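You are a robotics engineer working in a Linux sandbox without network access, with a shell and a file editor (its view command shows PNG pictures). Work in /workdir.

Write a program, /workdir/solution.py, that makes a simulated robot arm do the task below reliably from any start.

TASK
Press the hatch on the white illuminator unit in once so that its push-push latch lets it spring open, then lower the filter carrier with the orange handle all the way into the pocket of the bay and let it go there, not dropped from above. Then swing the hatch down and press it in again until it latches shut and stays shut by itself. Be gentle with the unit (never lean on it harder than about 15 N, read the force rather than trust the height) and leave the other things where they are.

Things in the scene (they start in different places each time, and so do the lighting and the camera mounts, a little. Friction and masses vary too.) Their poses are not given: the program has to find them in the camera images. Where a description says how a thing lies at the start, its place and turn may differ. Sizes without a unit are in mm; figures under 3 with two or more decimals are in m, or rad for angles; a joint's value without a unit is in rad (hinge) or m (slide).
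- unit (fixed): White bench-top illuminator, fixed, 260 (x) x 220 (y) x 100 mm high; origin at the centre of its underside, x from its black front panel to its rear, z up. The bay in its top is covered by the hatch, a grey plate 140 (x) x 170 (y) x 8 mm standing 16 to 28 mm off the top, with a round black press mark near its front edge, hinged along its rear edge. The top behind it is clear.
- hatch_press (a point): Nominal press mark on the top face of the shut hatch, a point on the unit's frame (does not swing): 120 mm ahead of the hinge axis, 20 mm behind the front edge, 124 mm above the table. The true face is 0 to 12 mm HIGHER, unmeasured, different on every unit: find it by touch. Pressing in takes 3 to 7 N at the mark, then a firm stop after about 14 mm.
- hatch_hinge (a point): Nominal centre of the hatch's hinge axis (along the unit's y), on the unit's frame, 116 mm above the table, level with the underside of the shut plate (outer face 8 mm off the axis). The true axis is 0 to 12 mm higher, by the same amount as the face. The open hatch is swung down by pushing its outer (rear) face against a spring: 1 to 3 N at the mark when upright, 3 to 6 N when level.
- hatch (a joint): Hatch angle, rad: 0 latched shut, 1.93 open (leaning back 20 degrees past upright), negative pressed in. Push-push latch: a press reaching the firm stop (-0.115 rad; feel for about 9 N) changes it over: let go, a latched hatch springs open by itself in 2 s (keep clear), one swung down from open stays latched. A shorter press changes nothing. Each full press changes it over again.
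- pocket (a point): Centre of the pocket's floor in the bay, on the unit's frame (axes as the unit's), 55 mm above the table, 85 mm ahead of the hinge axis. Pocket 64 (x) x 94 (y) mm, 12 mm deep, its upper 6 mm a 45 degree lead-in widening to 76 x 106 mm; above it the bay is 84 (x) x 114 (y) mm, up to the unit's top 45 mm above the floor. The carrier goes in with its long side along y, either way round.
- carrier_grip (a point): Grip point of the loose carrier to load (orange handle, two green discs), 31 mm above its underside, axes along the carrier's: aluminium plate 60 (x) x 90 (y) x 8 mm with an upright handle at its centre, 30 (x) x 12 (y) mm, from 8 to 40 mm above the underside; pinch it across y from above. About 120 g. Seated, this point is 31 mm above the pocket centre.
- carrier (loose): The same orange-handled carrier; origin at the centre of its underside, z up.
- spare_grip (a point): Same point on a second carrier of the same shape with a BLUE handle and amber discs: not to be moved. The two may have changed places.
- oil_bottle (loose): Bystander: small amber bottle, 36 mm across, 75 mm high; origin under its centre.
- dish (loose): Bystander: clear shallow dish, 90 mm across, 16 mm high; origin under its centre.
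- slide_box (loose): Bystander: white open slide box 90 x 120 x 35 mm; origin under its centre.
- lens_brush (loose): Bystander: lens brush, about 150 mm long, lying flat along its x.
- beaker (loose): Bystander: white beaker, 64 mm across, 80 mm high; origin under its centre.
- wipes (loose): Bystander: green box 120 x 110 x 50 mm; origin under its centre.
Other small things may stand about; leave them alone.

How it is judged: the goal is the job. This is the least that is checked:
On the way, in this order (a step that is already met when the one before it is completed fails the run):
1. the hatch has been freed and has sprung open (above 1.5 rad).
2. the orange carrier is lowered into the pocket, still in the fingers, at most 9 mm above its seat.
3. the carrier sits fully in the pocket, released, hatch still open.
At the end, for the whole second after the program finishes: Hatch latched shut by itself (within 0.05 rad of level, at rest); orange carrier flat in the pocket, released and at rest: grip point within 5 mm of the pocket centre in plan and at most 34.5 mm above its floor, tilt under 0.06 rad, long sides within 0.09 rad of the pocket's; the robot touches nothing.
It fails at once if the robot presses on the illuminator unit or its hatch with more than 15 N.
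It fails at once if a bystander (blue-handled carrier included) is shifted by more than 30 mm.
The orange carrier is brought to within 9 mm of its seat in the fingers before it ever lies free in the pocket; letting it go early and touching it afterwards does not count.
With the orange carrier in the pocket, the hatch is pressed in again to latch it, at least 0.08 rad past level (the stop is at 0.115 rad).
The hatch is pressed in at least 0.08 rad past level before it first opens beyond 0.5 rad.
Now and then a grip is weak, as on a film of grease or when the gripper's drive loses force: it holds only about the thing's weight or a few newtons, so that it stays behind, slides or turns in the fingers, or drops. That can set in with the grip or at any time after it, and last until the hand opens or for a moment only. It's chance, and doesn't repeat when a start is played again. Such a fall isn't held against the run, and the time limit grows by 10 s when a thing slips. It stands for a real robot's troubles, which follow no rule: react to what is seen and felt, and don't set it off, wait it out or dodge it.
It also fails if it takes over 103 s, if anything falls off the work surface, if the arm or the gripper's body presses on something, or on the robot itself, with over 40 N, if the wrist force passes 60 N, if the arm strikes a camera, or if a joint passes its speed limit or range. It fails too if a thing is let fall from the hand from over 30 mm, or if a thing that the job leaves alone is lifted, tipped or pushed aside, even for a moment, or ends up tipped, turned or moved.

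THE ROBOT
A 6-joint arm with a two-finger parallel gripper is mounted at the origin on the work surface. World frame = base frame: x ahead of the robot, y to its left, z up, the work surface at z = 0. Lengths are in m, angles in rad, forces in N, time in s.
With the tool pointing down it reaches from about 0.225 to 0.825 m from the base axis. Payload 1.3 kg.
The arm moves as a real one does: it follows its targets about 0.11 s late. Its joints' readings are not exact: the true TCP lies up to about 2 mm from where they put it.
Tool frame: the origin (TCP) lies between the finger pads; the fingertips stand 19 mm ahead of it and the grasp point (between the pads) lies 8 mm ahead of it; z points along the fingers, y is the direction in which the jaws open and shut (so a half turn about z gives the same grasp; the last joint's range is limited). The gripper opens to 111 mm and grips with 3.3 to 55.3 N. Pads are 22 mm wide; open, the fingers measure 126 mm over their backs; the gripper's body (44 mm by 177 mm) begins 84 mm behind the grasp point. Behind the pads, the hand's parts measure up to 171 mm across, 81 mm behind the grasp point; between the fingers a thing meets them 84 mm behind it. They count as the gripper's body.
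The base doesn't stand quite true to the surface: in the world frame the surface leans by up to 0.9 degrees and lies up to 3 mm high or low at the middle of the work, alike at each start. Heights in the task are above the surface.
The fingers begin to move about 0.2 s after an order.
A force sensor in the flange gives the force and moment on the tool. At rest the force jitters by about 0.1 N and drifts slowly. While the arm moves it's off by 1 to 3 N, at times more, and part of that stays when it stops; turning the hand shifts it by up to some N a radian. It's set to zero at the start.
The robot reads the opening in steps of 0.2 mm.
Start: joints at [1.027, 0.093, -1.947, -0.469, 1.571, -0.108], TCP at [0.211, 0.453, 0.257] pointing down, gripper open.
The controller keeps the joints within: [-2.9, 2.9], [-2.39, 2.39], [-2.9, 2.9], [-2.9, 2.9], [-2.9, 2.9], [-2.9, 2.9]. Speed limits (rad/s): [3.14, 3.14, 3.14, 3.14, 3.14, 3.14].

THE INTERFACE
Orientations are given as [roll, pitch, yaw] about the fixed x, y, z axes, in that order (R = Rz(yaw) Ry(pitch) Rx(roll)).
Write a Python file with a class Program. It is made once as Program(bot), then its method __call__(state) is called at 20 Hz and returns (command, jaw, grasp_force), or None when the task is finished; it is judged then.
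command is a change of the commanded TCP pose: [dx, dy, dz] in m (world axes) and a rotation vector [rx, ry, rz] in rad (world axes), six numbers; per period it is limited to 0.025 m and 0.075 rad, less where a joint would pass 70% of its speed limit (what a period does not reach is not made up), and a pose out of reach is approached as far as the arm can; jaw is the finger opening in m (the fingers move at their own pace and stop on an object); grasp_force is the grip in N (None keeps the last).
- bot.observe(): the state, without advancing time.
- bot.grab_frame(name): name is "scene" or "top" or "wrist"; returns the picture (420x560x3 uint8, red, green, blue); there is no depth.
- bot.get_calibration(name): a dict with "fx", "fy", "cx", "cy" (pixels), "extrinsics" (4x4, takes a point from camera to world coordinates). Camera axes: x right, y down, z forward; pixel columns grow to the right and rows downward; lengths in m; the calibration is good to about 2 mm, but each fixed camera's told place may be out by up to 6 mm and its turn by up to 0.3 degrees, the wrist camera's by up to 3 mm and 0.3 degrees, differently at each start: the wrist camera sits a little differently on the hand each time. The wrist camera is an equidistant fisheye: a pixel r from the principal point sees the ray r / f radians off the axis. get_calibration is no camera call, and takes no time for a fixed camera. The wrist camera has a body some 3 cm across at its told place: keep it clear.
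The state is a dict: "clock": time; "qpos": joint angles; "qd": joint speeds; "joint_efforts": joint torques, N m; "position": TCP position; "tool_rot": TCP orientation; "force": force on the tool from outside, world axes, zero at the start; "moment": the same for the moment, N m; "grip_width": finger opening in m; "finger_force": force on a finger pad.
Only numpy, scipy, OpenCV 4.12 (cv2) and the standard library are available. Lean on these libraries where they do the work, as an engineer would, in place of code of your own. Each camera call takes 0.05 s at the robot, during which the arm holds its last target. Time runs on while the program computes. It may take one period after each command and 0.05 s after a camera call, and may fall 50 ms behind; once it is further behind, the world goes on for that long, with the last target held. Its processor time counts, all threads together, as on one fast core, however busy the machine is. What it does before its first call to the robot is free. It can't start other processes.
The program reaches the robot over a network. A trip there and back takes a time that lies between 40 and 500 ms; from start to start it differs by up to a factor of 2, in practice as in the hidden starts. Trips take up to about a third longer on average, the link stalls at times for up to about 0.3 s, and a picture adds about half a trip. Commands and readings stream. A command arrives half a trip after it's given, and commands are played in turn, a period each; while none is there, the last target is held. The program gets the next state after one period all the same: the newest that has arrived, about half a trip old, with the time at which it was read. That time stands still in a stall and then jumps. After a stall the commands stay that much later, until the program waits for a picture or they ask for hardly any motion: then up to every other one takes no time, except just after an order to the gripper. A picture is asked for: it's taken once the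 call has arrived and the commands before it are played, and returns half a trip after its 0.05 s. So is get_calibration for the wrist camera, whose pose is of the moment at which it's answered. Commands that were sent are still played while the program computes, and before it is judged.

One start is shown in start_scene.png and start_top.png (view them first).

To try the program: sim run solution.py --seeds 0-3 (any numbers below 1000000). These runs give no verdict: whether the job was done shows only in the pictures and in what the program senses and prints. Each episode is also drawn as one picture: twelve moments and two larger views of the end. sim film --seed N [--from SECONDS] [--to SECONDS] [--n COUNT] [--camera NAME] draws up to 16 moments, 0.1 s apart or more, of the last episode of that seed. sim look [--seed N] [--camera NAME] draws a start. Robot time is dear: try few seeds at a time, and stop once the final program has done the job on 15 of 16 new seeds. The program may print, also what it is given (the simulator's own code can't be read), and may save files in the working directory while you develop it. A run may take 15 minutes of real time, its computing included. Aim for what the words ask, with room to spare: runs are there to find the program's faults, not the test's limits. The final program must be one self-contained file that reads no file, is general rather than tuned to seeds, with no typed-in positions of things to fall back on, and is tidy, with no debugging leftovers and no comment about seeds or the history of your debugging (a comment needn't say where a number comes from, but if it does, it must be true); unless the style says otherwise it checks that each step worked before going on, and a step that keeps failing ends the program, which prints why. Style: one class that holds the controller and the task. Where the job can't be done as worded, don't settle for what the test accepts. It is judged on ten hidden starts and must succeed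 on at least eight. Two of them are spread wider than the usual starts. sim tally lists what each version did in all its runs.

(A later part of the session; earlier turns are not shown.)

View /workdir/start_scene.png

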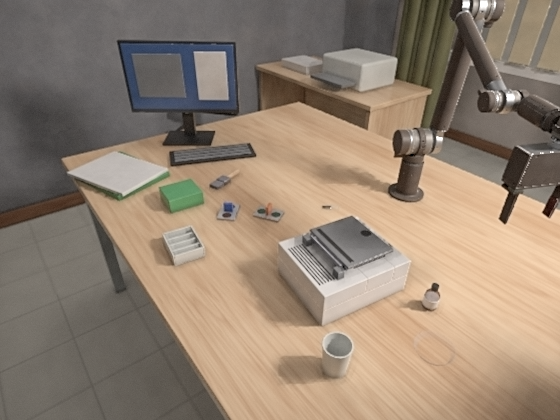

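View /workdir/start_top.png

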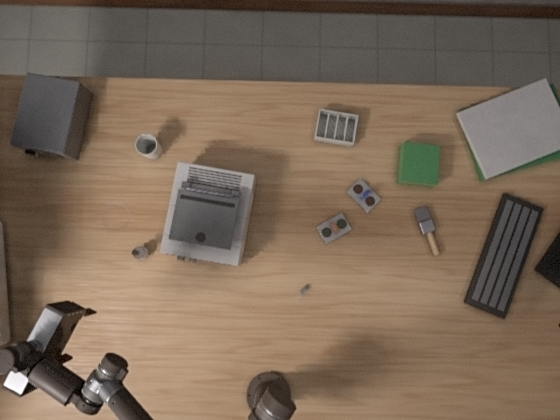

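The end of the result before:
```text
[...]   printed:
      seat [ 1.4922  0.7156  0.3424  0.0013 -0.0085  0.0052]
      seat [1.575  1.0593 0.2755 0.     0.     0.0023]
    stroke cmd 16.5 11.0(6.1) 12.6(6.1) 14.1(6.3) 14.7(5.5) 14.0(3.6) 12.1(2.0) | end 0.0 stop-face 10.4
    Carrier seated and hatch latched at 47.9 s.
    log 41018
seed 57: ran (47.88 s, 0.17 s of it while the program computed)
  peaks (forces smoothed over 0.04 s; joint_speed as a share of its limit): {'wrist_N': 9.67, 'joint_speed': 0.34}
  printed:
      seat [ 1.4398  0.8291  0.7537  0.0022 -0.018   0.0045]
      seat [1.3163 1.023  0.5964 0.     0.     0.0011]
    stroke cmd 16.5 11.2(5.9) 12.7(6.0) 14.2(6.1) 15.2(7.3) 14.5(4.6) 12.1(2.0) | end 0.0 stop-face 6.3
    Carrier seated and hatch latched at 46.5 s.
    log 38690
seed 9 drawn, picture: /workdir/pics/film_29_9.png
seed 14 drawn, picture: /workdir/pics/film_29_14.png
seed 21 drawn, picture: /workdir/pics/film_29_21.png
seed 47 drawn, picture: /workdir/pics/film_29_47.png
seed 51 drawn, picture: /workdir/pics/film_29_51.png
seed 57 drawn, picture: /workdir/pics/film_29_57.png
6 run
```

```bash
cd /workdir; cat solution.py; awk 'length>110' solution.py; python3 -m pyflakes solution.py 2>&1 | head
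```

View /workdir/pics/film_29_47.png

```text
"""Open the illuminator's push-push hatch, seat the orange carrier, latch the hatch again.

Poses are 4x4 matrices; lengths are in m, angles in rad, forces in N. Poses on the unit have the
unit's axes; its dimensions along x are counted from the press mark.
"""
import cv2
import numpy as np
from scipy.ndimage import maximum_filter1d
from scipy.optimize import least_squares
from scipy.spatial.transform import Rotation

PERIOD = 0.05

# Hand
TIP = 0.019                 # fingertips ahead of the TCP
TIP_HALF_WIDTH = 0.011
GRASP = 0.008               # grasp point ahead of the TCP
JAW_OPEN = 0.040
JAW_EMPTY = 0.008           # narrower than this, the 12 mm handle is not between the pads
GRIP_FORCE = 30.0

# Unit: x from the press mark, z from the table
HINGE_X, PLATE = 0.120, 0.008
POCKET_X, POCKET_Z = 0.035, 0.055
FACE_Z = 0.130              # middle of the range of the shut hatch's face
RIM_Z = 0.109               # top of the dark rim round the bay
PRESS_TRAVEL = 0.016        # TCP travel from level to PRESS_FORCE, with the give of arm and stop
PRESS_FORCE = 9.0
FORCE_LIMIT = 12.0
CLEAR_Z = 0.305             # TCP height at which the fingers clear the hatch at any angle

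# Carrier
DISC_Y, DISC_R, DISC_Z = 0.026, 0.0154, 0.008
GRIP_Z = 0.031
CARRY_GAP = 0.090           # underside above the pocket floor while it is carried
ENTRY_GAP = 0.030           # from here down by feel: empty fingers would meet a dropped carrier's handle

XYZ_YAW = [0, 1, 2, 5]
ALL_BUT_ROLL = [0, 1, 2, 4, 5]
ALL_AXES = [0, 1, 2, 3, 4, 5]


# ---------------------------------------------------------------- geometry

def pose(x=0.0, y=0.0, z=0.0, roll=0.0, pitch=0.0, yaw=0.0):
    matrix = np.eye(4)
    matrix[:3, :3] = Rotation.from_euler("xyz", [roll, pitch, yaw]).as_matrix()
    matrix[:3, 3] = x, y, z
    return matrix


def coords(matrix):
    """x, y, z, roll, pitch, yaw of a pose."""
    return np.r_[matrix[:3, 3], Rotation.from_matrix(matrix[:3, :3]).as_euler("xyz")]


def difference(start, end):
    """Translation and rotation vector, in world axes, that lead from one pose to another."""
    turn = Rotation.from_matrix(end[:3, :3] @ start[:3, :3].T)
    return np.r_[end[:3, 3] - start[:3, 3], turn.as_rotvec()]


def displaced(start, change):
    end = start.copy()
    end[:3, 3] += change[:3]
    end[:3, :3] = Rotation.from_rotvec(change[3:]).as_matrix() @ start[:3, :3]
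    return end


def at_height(matrix, z):
    return pose(z=z - matrix[2, 3]) @ matrix


def tilt(matrix):
    return np.arccos(min(1.0, abs(matrix[2, 2])))


DOWN = pose(roll=np.pi)
START = pose(0.211, 0.453, 0.257, yaw=1.135) @ DOWN      # the robot's commanded start pose


# ---------------------------------------------------------------- vision

def rectangle_edges(centre_x, length, width, count=12):
    """Rows of point and outward normal: rear side first, then front, left and right."""
    along = np.linspace(-0.43, 0.43, count)
    rows = [(centre_x + s * length / 2, a * width, 0, s, 0, 0) for s in (1, -1) for a in along]
    rows += [(centre_x + a * length, s * width / 2, 0, 0, s, 0) for s in (1, -1) for a in along]
    return np.array(rows)


def circle_edges(centre_y, z, radius, count=24):
    angles = np.linspace(0, 2 * np.pi, count, endpoint=False)
    return np.array([(radius * c, centre_y + radius * s, z, c, s, 0)
                     for c, s in zip(np.cos(angles), np.sin(angles))])


HATCH_EDGES = np.r_[rectangle_edges(0.050, 0.140, 0.170)[12:], circle_edges(0, 0, 0.014)]
RIM_EDGES = rectangle_edges(POCKET_X, 0.100, 0.134)
DISC_EDGES = np.r_[circle_edges(DISC_Y, DISC_Z, DISC_R), circle_edges(-DISC_Y, DISC_Z, DISC_R)]


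def project(view, points):
    """Pixels of world points."""
    camera = view["extrinsics"]
    ray = (points - camera[:3, 3]) @ camera[:3, :3]
    if view["fisheye"]:
        off_axis = np.maximum(np.hypot(ray[..., 0], ray[..., 1]), 1e-9)
        scale = np.arctan2(off_axis, ray[..., 2]) / off_axis
    else:
        scale = 1 / ray[..., 2]
    return ray[..., :2] * scale[..., None] * (view["fx"], view["fy"]) + (view["cx"], view["cy"])


def plan_view(view, centre, half, step):
    """The picture on a level square about centre; columns run along x, rows along y."""
    offsets = np.arange(-round(half / step), round(half / step) + 1) * step
    x, y = np.meshgrid(offsets, offsets)
    points = np.dstack([x, y, np.zeros_like(x)]) + centre
    pixels = project(view, points).astype(np.float32)
    image = cv2.remap(view["image"], pixels, None, cv2.INTER_LINEAR, borderMode=cv2.BORDER_REPLICATE)
    return image.astype(np.float32), points


def spot_unit(view, centre, half, yaws, step):
    """Rough pose of the shut hatch's press mark and its match score, by template matching."""
    x, y = np.meshgrid(np.arange(-0.036, 0.150, step), np.arange(-0.100, 0.101, step))
    template = np.ones(x.shape, np.float32)
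    template[(abs(x - 0.050) < 0.070) & (abs(y) < 0.085)] = 0.55     # hatch
    template[(abs(x - 0.102) < 0.006) & (abs(y) < 0.076)] = 0.25     # its dark bar
    template[(x > 0.120) & (abs(y) < 0.080)] = 0.6                   # hinge
    template[np.hypot(x, y) < 0.014] = 0.25                          # press mark
    image, points = plan_view(view, np.r_[centre, FACE_Z], half, step)
    blue, middle = image[..., 2].copy(), (len(image) - 1) / 2
    best = (None, -1.0)
    for yaw in yaws:
        warp = cv2.getRotationMatrix2D((middle, middle), np.degrees(yaw), 1.0)
        turned = cv2.warpAffine(blue, warp, blue.shape, borderMode=cv2.BORDER_REPLICATE)
        _, score, _, corner = cv2.minMaxLoc(cv2.matchTemplate(turned, template, cv2.TM_CCOEFF_NORMED))
        if score > best[1]:
            mark = (np.array(corner) - middle) * step - (x[0, 0], y[0, 0])
            best = (pose(*centre, FACE_Z, yaw=yaw) @ pose(*mark), score)
    return best


def spot_carrier(view, centre, half):
    """Rough pose and score of two dark discs with something much redder between them."""
    step = 0.002
    image, points = plan_view(view, centre + (0, 0, DISC_Z), half, step)
    shade = np.log(image.sum(axis=2) + 30)
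    redness = (image[..., 0] - image[..., 1]) / (image.sum(axis=2) + 30)
    radius = np.hypot(*np.mgrid[-11:12, -11:12]) * step
    core, surround = radius < 0.011, (radius > 0.017) & (radius < 0.022)
    disc = cv2.filter2D(shade, -1, surround / surround.sum() - core / core.sum()).clip(0)
    disc_red = cv2.filter2D(redness, -1, core / core.sum())
    handle_red = cv2.dilate(cv2.blur(redness, (3, 3)), np.ones((7, 7)))
    best = (None, -1.0)
    for yaw in np.arange(0, np.pi, np.pi / 24):
        shift = np.round(np.array([np.cos(yaw), -np.sin(yaw)]) * DISC_Y / step).astype(int)
        dark = np.minimum(np.roll(disc, shift, (0, 1)), np.roll(disc, -shift, (0, 1)))
        red = np.maximum(np.roll(disc_red, shift, (0, 1)), np.roll(disc_red, -shift, (0, 1)))
        _, score, _, (column, row) = cv2.minMaxLoc(dark * (handle_red - red - 0.05))
        if score > best[1]:
            best = (pose(*points[row, column, :2], centre[2], yaw=yaw), score)
    return best


def fit_edges(view, edges, guess, free, reaches=(10, 5, 3)):
    """Fit the free coordinates of a pose so that a dark shape's outline lies on the picture's edges.

    Returns the pose and the share of the model's points that found their edge.
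    """
    def pixels(values, points):
        matrix = pose(*values)
        return project(view, points @ matrix[:3, :3].T + matrix[:3, 3])

    values, points, outward = coords(guess), edges[:, :3], edges[:, 3:]
    for reach in reaches:
        start = pixels(values, points)
        tangent = pixels(values, points + 1e-4 * np.cross(outward, (0, 0, 1))) - start
        normal = tangent[:, ::-1] * (1, -1) / np.linalg.norm(tangent, axis=1, keepdims=True)
        normal *= np.sign(((pixels(values, points + 1e-4 * outward) - start) * normal).sum(1))[:, None]
        offsets = np.arange(-reach, reach + 0.01, 0.125)
        probes = (start[:, None] + offsets[:, None] * normal[:, None]).astype(np.float32)
        slope = (cv2.remap(view["gradient"], probes, None, cv2.INTER_CUBIC) * normal[:, None]).sum(2)
        # Take the innermost strong edge: a shadow's edge, further out, may be the strongest.
        strong = np.maximum(3, 0.4 * slope.max(1, keepdims=True))
        peaks = (slope == maximum_filter1d(slope, 13, axis=1)) & (slope > strong)
        peaks[:, [0, -1]] = False
        peak, seen = peaks.argmax(1), peaks.any(1)
        if seen.mean() < 0.4:
            return guess, 0.0
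        found = (start + offsets[peak, None] * normal)[seen]

        def misses(free_values):
            values[free] = free_values
            return ((pixels(values, points[seen]) - found) * normal[seen]).sum(1)

        result = least_squares(misses, values[free], loss="cauchy", f_scale=reach / 8,
                               x_scale="jac", ftol=1e-4, max_nfev=20)
        values[free] = result.x
    return pose(*values), np.sum(abs(result.fun) < 0.8) / len(edges)


# ---------------------------------------------------------------- controller and task

class Program:
    """Every step is a generator that yields one command per period."""

    def __init__(self, bot):
        self.bot = bot
        self.state = None
        self.fresh = True       # the state is newer than the one before
        self.target = START     # commanded TCP pose
        self.jaw = 0.0
        self.mark = None        # pose of the press mark on the shut hatch
        self.stop_z = None      # TCP height at which the hatch's firm stop is felt
        self.pocket = None      # pose of the centre of the pocket's floor
        self.steps = self.task()

    def __call__(self, state):
        self.fresh = self.state is None or state["clock"] > self.state["clock"]
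        self.state = state
        try:
            return next(self.steps, None)
        except RuntimeError as reason:
            print(f"Stopped at {state['clock']:.1f} s: {reason}")
            return None

    # ------------------------------------------------------------ sensing

    def tool(self):
        return pose(*self.state["position"], *self.state["tool_rot"])

    def hand_empty(self):
        return self.state["grip_width"] < JAW_EMPTY

    def look(self, camera="wrist"):
        image = self.bot.grab_frame(camera)
        view = dict(self.bot.get_calibration(camera), image=image, fisheye=camera == "wrist")
        self.state = self.bot.observe()
        grey = cv2.GaussianBlur(image[..., 1:].mean(axis=2, dtype=np.float32), (0, 0), 0.7)
        view["gradient"] = np.dstack(np.gradient(grey)[::-1])
        return view

    def resting_force(self):
        readings = []
        for _ in range(4):
            yield from self.wait(PERIOD)
            readings.append(self.state["force"])
        return np.mean(readings, axis=0)

    # ------------------------------------------------------------ motion

    def command(self, target):
        change = difference(self.target, target)
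        self.target = target
        return change, self.jaw, GRIP_FORCE

    def wait(self, seconds):
        for _ in range(round(seconds / PERIOD)):
            yield self.command(self.target)

    def follow(self, waypoints, speed, stop=None):
        """Pass through the waypoints with rounded corners; False if stop() cut it short."""
        start = self.target
        knots = np.array([np.zeros(6)] + [difference(start, point) for point in waypoints])
        legs = np.diff(knots, axis=0)
        times = np.r_[0, np.cumsum(np.maximum(np.linalg.norm(legs[:, :3], axis=1) / speed,
                                              np.linalg.norm(legs[:, 3:], axis=1) / 1.1))]
        window = np.hanning(11)[1:-1]
        clock = np.arange(1 - len(window), times[-1] / PERIOD + len(window)) * PERIOD
        path = [np.convolve(np.interp(clock, times, axis), window / window.sum(), "valid")
                for axis in knots.T]
        for change in np.transpose(path)[1:]:
            if stop and stop():
                return False
            yield self.command(displaced(start, change))
        return True

    def settle(self):
        """Wait for the arm to rest in free air.

        A sticking joint leaves it a few mm off until the next move. A larger miss means that
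        the commanded pose is not what it was taken for, so count on from the measured one.
        """
        still = 0
        for waited in range(60):
            yield from self.wait(PERIOD)
            if not self.fresh:
                continue
            still = still + 1 if np.abs(self.state["qd"]).max() < 0.012 else 0
            miss = np.linalg.norm(difference(self.tool(), self.target) * (1, 1, 1, 0.2, 0.2, 0.2))
            if still >= 2 and miss < 0.0015:
                return
            if still >= 6 and waited >= 20:
                if miss > 0.008:
                    self.target = self.tool()
                return
        raise RuntimeError("the arm does not come to rest")

    def move(self, *waypoints, speed=0.30, stop=None):
        arrived = yield from self.follow(waypoints, speed, stop)
        yield from self.settle()
        return arrived

    def set_jaw(self, width):
        """Order an opening and wait until the fingers reach it or stop on something."""
        self.jaw = width
        for _ in range(30):
            yield from self.wait(PERIOD)
            gripping = width == 0 and self.state["finger_force"] > 0.7 * GRIP_FORCE
            if gripping or abs(self.state["grip_width"] - width) < 0.002:
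                return

    def feel_down(self, zero, force, lowest, speed, give=0.0, stop=None):
        """Sink until pushed back with the force (True) or down to the lowest height (False).

        speed maps the force felt to m/s; give (m/s per N) lets the tool yield sideways.
        The target only advances on a new reading, so a stalled link adds no depth.
        """
        felt = 0
        while self.target[2, 3] > lowest and not (stop and stop()):
            change = np.zeros(6)
            if self.fresh:
                push = self.state["force"] - zero
                felt = felt + 1 if push[2] > force else 0
                if felt >= 2 or np.linalg.norm(push) > FORCE_LIMIT:
                    return True
                change[:2] = give * push[:2] * PERIOD
                change[2] = 0 if felt else -speed(push[2]) * PERIOD
            yield self.command(displaced(self.target, change))
        return False

    def over_unit(self, x, z):
        """Tool pointing down on the unit's centre line, jaws across it, x behind the mark."""
        return at_height(self.mark @ pose(x), z) @ DOWN

    # ------------------------------------------------------------ hatch

    def find_unit(self, top_view):
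        rough, score = spot_unit(top_view, (0.55, 0.0), 0.45, np.arange(-0.9, 0.91, 0.06), 0.004)
        if score < 0.45:
            raise RuntimeError("the unit is not in the top view")
        x, y, _, _, _, yaw = coords(rough)
        yield from self.move(at_height(self.target, CLEAR_Z), pose(x, y, CLEAR_Z, yaw=yaw) @ DOWN)
        for _ in range(3):
            view = self.look()
            near, _ = spot_unit(view, (rough @ pose(HINGE_X / 2))[:2, 3], 0.15,
                                yaw + np.arange(-0.12, 0.121, 0.03), 0.0025)
            self.mark, share = fit_edges(view, HATCH_EDGES, near, XYZ_YAW)
            if share > 0.6:
                return
            yield from self.move(self.target @ pose(-0.015, 0.01, -0.01))
        raise RuntimeError("the wrist camera does not recognise the shut hatch")

    def leave_hatch(self):
        """Back off forwards, out of the way of a hatch that springs open, and up to look."""
        level_z = self.stop_z + PRESS_TRAVEL
        yield from self.move(self.over_unit(-0.05, level_z + 0.04),
                             self.over_unit(-0.05, CLEAR_Z - 0.03),
                             self.over_unit(0, CLEAR_Z), speed=0.2)

    def press_shut_hatch(self, force):
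        """Find the face by touch, press on until the firm stop is felt, and let go."""
        expected_z = self.mark[2, 3] + TIP
        yield from self.move(self.over_unit(0, expected_z + 0.014), speed=0.2)
        zero = yield from self.resting_force()
        if not (yield from self.feel_down(zero, 1.0, expected_z - 0.015, lambda push: 0.010)):
            raise RuntimeError("no touch where the hatch's face should be")
        touch_z = self.state["position"][2]
        yield from self.feel_down(zero, force, touch_z - 0.008, lambda push: 0.012, give=0.001)
        stopped = yield from self.feel_down(zero, force, touch_z - 0.026,
                                            lambda push: 0.004 if push < 6.5 else 0.002, give=0.001)
        self.stop_z = self.state["position"][2]
        yield from self.wait(0.2)
        yield from self.follow([self.over_unit(0, self.stop_z + PRESS_TRAVEL)], 0.06)
        yield from self.leave_hatch()
        if not stopped:
            raise RuntimeError("the hatch's firm stop was not felt")

    def hatch_is_shut(self, view):
        hatch, share = fit_edges(view, HATCH_EDGES, self.mark, XYZ_YAW)
        return share > 0.6 and abs(hatch[2, 3] - self.mark[2, 3]) < 0.003

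    def open_hatch(self):
        """Open the hatch and place the pocket from the rim of the uncovered bay."""
        for attempt in range(3):
            yield from self.press_shut_hatch(PRESS_FORCE + 0.7 * attempt)
            for _ in range(3):
                view = self.look()
                guess = at_height(self.mark, RIM_Z)
                rim, share = fit_edges(view, RIM_EDGES, guess, XYZ_YAW, reaches=(4, 3, 3))
                if share > 0.6 and np.linalg.norm(difference(guess, rim)[:2]) < 0.003:
                    self.pocket = rim @ pose(POCKET_X, 0, POCKET_Z - RIM_Z)
                    return
                yield from self.wait(0.5)
            if not self.hatch_is_shut(view):
                raise RuntimeError("the hatch is neither shut nor open")
        raise RuntimeError("the hatch does not spring open")

    def swing_hatch_down(self):
        """Reach behind the open hatch and lead it round its hinge to just short of level."""
        def fingers_at(x, z):
            """Tool pose with the fingertips' front edge at x, z from the hinge axis."""
            return self.over_unit(HINGE_X + x + TIP_HALF_WIDTH, self.stop_z + PRESS_TRAVEL - PLATE + z)

        behind = fingers_at(0.078, 0.108)
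        self.jaw = 0.0
        yield from self.move(at_height(self.target, CLEAR_Z), at_height(behind, CLEAR_Z), speed=0.2)
        if np.linalg.norm(difference(self.tool(), behind)[:2]) > 0.008:
            raise RuntimeError("the back of the open hatch is out of reach")
        yield from self.move(behind, speed=0.15)
        zero = yield from self.resting_force()
        arc = [fingers_at(PLATE * np.sin(angle) - radius * np.cos(angle),
                          PLATE * np.cos(angle) + radius * np.sin(angle))
               for angle, radius in np.linspace((np.pi / 2, 0.126), (0.12, 0.132), 20)]

        def blocked():
            return np.linalg.norm(self.state["force"] - zero) > FORCE_LIMIT

        if not (yield from self.follow(arc, 0.06, blocked)):
            yield from self.move(at_height(self.target @ pose(-0.03), CLEAR_Z), speed=0.08)
            raise RuntimeError("something blocks the hatch on its way down")

    def latching_stroke(self, bottom):
        """Press down to a height and straight back; returns the lowest height the TCP reached.

        Held at its stop for more than a moment, the latch runs on to 'released'. That is too
        quick to react to over the link, so the depth comes from the stop felt when opening.
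        """
        steps = round((self.target[2, 3] - bottom) / (0.03 * PERIOD))
        heights = np.r_[np.linspace(self.target[2, 3], bottom, steps + 1)[1:],
                        np.linspace(bottom, bottom + 0.021, 4)[1:], np.full(16, bottom + 0.021)]
        lowest = np.inf
        for z in heights:
            yield self.command(at_height(self.target, z))
            lowest = min(lowest, self.state["position"][2])
        return lowest

    def close_hatch(self):
        overtravel = 0.0005     # the lagging arm turns back about 1 mm short of its target
        for _ in range(4):
            yield from self.swing_hatch_down()
            lowest = yield from self.latching_stroke(self.stop_z - overtravel)
            yield from self.leave_hatch()
            if self.hatch_is_shut(self.look()) or self.hatch_is_shut(self.look()):
                return
            print("The hatch did not latch; closing it again.")
            overtravel = np.clip(overtravel + lowest - (self.stop_z + 0.001), -0.001, 0.0012)
        raise RuntimeError("the hatch does not stay latched")

    # ------------------------------------------------------------ carrier

    def facing_like_unit(self, carrier):
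        """Of the carrier's two equal ways round, the one nearer the unit's."""
        return carrier if carrier[:3, 0] @ self.mark[:3, 0] >= 0 else carrier @ pose(yaw=np.pi)

    def see_lying_carrier(self, view, centre, half, heights):
        """Pose of the orange carrier lying near centre at about one of the heights, or None."""
        best, best_share = None, 0.6
        for z in heights:
            rough, score = spot_carrier(view, np.r_[centre, z], half)
            if score < 0.01:
                continue
            level, share = fit_edges(view, DISC_EDGES, rough, XYZ_YAW)
            leaning, leaning_share = fit_edges(view, DISC_EDGES, level, ALL_AXES, reaches=(5, 3))
            if 0.15 < tilt(leaning) < 0.7 and leaning_share > share + 0.08:
                level, share = leaning, leaning_share
            if share > best_share:
                best, best_share = self.facing_like_unit(level), share
        return best

    def search_carrier(self, place):
        """Look from high up for the carrier near a place: on the table, on the unit, in the bay."""
        self.jaw = JAW_OPEN
        heights = self.pocket[2, 3] - POCKET_Z + np.array([0.0, POCKET_Z, RIM_Z])
        for back, aside in ((0.04, 0.0), (0.11, 0.05), (-0.03, -0.05)):
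            viewpoint = pose(*place, CLEAR_Z, yaw=coords(self.mark)[5]) @ pose(-back, aside) @ DOWN
            yield from self.move(at_height(self.target, CLEAR_Z), viewpoint)
            carrier = self.see_lying_carrier(self.look(), place, 0.25, heights)
            if carrier is not None:
                return carrier
        raise RuntimeError("the orange carrier is not to be seen lying handle up")

    def see_held_carrier(self, held):
        """Update the carrier's pose in the tool frame from a picture; None if the hand is empty."""
        view, tool = self.look(), self.tool()
        if self.hand_empty():
            return None
        best, best_share = held, 0.5
        for slide, turn in ((0, 0), (0.01, 0), (0.02, 0), (0.005, 0.3), (0.005, -0.3)):
            guess = tool @ pose(z=GRASP + slide, pitch=turn) @ pose(z=-GRASP) @ held
            carrier, share = fit_edges(view, DISC_EDGES, guess, ALL_BUT_ROLL)
            if share > best_share:
                best, best_share = np.linalg.inv(tool) @ carrier, share
            if share > 0.66:
                break
        return best

    def pick(self, carrier):
        """Grip the carrier and lift it a little; its pose in the tool frame, or None if it slips."""
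        grip = pose(z=GRIP_Z + GRASP) @ DOWN
        self.jaw = JAW_OPEN
        above = at_height(carrier @ grip, carrier[2, 3] + 0.11)
        yield from self.move(at_height(above, max(above[2, 3], self.target[2, 3])), above)
        carrier = self.see_lying_carrier(self.look(), carrier[:2, 3], 0.07, [carrier[2, 3]])
        if carrier is None:
            return None
        yield from self.move(carrier @ pose(z=0.04) @ grip, speed=0.2)
        zero = yield from self.resting_force()
        if not (yield from self.move(carrier @ grip, speed=0.06,
                                     stop=lambda: self.state["force"][2] - zero[2] > 5)):
            return None
        yield from self.set_jaw(0.0)
        gripped = np.linalg.inv(self.tool()) @ carrier
        gripped[1, 3] = 0.0     # the closing fingers centre it
        yield from self.move(pose(z=0.02) @ self.target, speed=0.1)
        held = self.see_held_carrier(gripped)
        if held is None:
            return None
        slid = held[2, 3] - gripped[2, 3]
        if slid < 0.004 and tilt(held) < 0.15:
            return held
        yield from self.move(pose(z=-np.clip(0.019 - slid, 0, 0.02)) @ self.target, speed=0.05)
        return None

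    def over_pocket(self, held, gap):
        """Tool pose that puts the held carrier squarely over the pocket, gap above its floor."""
        x, y, z, _, pitch, yaw = coords(DOWN @ held)
        pitch = np.clip(pitch, -0.15, 0.15) if abs(pitch) > 0.07 else 0.0
        return self.pocket @ pose(z=gap) @ np.linalg.inv(pose(x, y, z, 0, pitch, yaw)) @ DOWN

    def is_seated(self, carrier):
        offset = np.linalg.inv(self.pocket) @ carrier
        return np.linalg.norm(offset[:2, 3]) < 0.0045 and abs(offset[2, 3]) < 0.0025 and tilt(offset) < 0.15

    def insert(self, held):
        """Carry the carrier to the bay and lower it onto the pocket's floor; False if it is lost."""
        hover = self.over_pocket(held, CARRY_GAP)
        route = [at_height(self.target, hover[2, 3]), hover]
        x, y, _ = (np.linalg.inv(self.pocket) @ self.target)[:3, 3]
        if x > 0.02 and abs(y) > 0.12:      # go round the front of the open hatch
            route.insert(1, displaced(route[0], np.r_[-x * self.pocket[:3, 0], 0, 0, 0]))
        if not (yield from self.move(*route, speed=0.25, stop=self.hand_empty)):
            return False
        for _ in range(3):
            held = self.see_held_carrier(held)
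            if held is None:
                return False
            yield from self.move(at_height(self.over_pocket(held, 0), self.target[2, 3]),
                                 self.over_pocket(held, ENTRY_GAP), speed=0.12, stop=self.hand_empty)
            held = self.see_held_carrier(held)
            if held is None:
                return False
            seat = self.over_pocket(held, 0)
            yield from self.follow([at_height(seat, self.target[2, 3])], 0.03)
            zero = yield from self.resting_force()
            for gap, speed in ((0.003, 0.012), (-0.008, 0.005)):
                if (yield from self.feel_down(zero, 2.2, seat[2, 3] + gap, lambda push: speed,
                                              stop=self.hand_empty)):
                    break
            held = self.see_held_carrier(held)
            if held is None:
                return False
            if self.is_seated(self.tool() @ held):
                return True
            yield from self.move(pose(z=0.02) @ self.target, speed=0.06)
        raise RuntimeError("the carrier jams above its seat")

    def load_carrier(self, place):
        for _ in range(5):
            carrier = yield from self.search_carrier(place)
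            held = yield from self.pick(carrier)
            lowered = held is not None and (yield from self.insert(held))
            place = self.state["position"][:2]
            yield from self.set_jaw(JAW_OPEN)
            yield from self.move(pose(z=0.06) @ self.target, speed=0.15)
            if lowered:
                carrier = self.see_lying_carrier(self.look(), place, 0.07, [self.pocket[2, 3]])
                if carrier is not None and self.is_seated(carrier):
                    return
            print("The carrier is not in place; fetching it again.")
        raise RuntimeError("the carrier could not be seated")

    # ------------------------------------------------------------ task

    def task(self):
        top_view = self.look("top")
        carrier, score = spot_carrier(top_view, np.array([0.5, -0.1, 0.0]), 0.45)
        if score < 0.005:
            raise RuntimeError("the orange carrier is not in the top view")
        yield from self.find_unit(top_view)
        yield from self.open_hatch()
        yield from self.load_carrier(carrier[:2, 3])
        yield from self.close_hatch()
        print(f"Carrier seated and hatch latched at {self.state['clock']:.1f} s.")
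```

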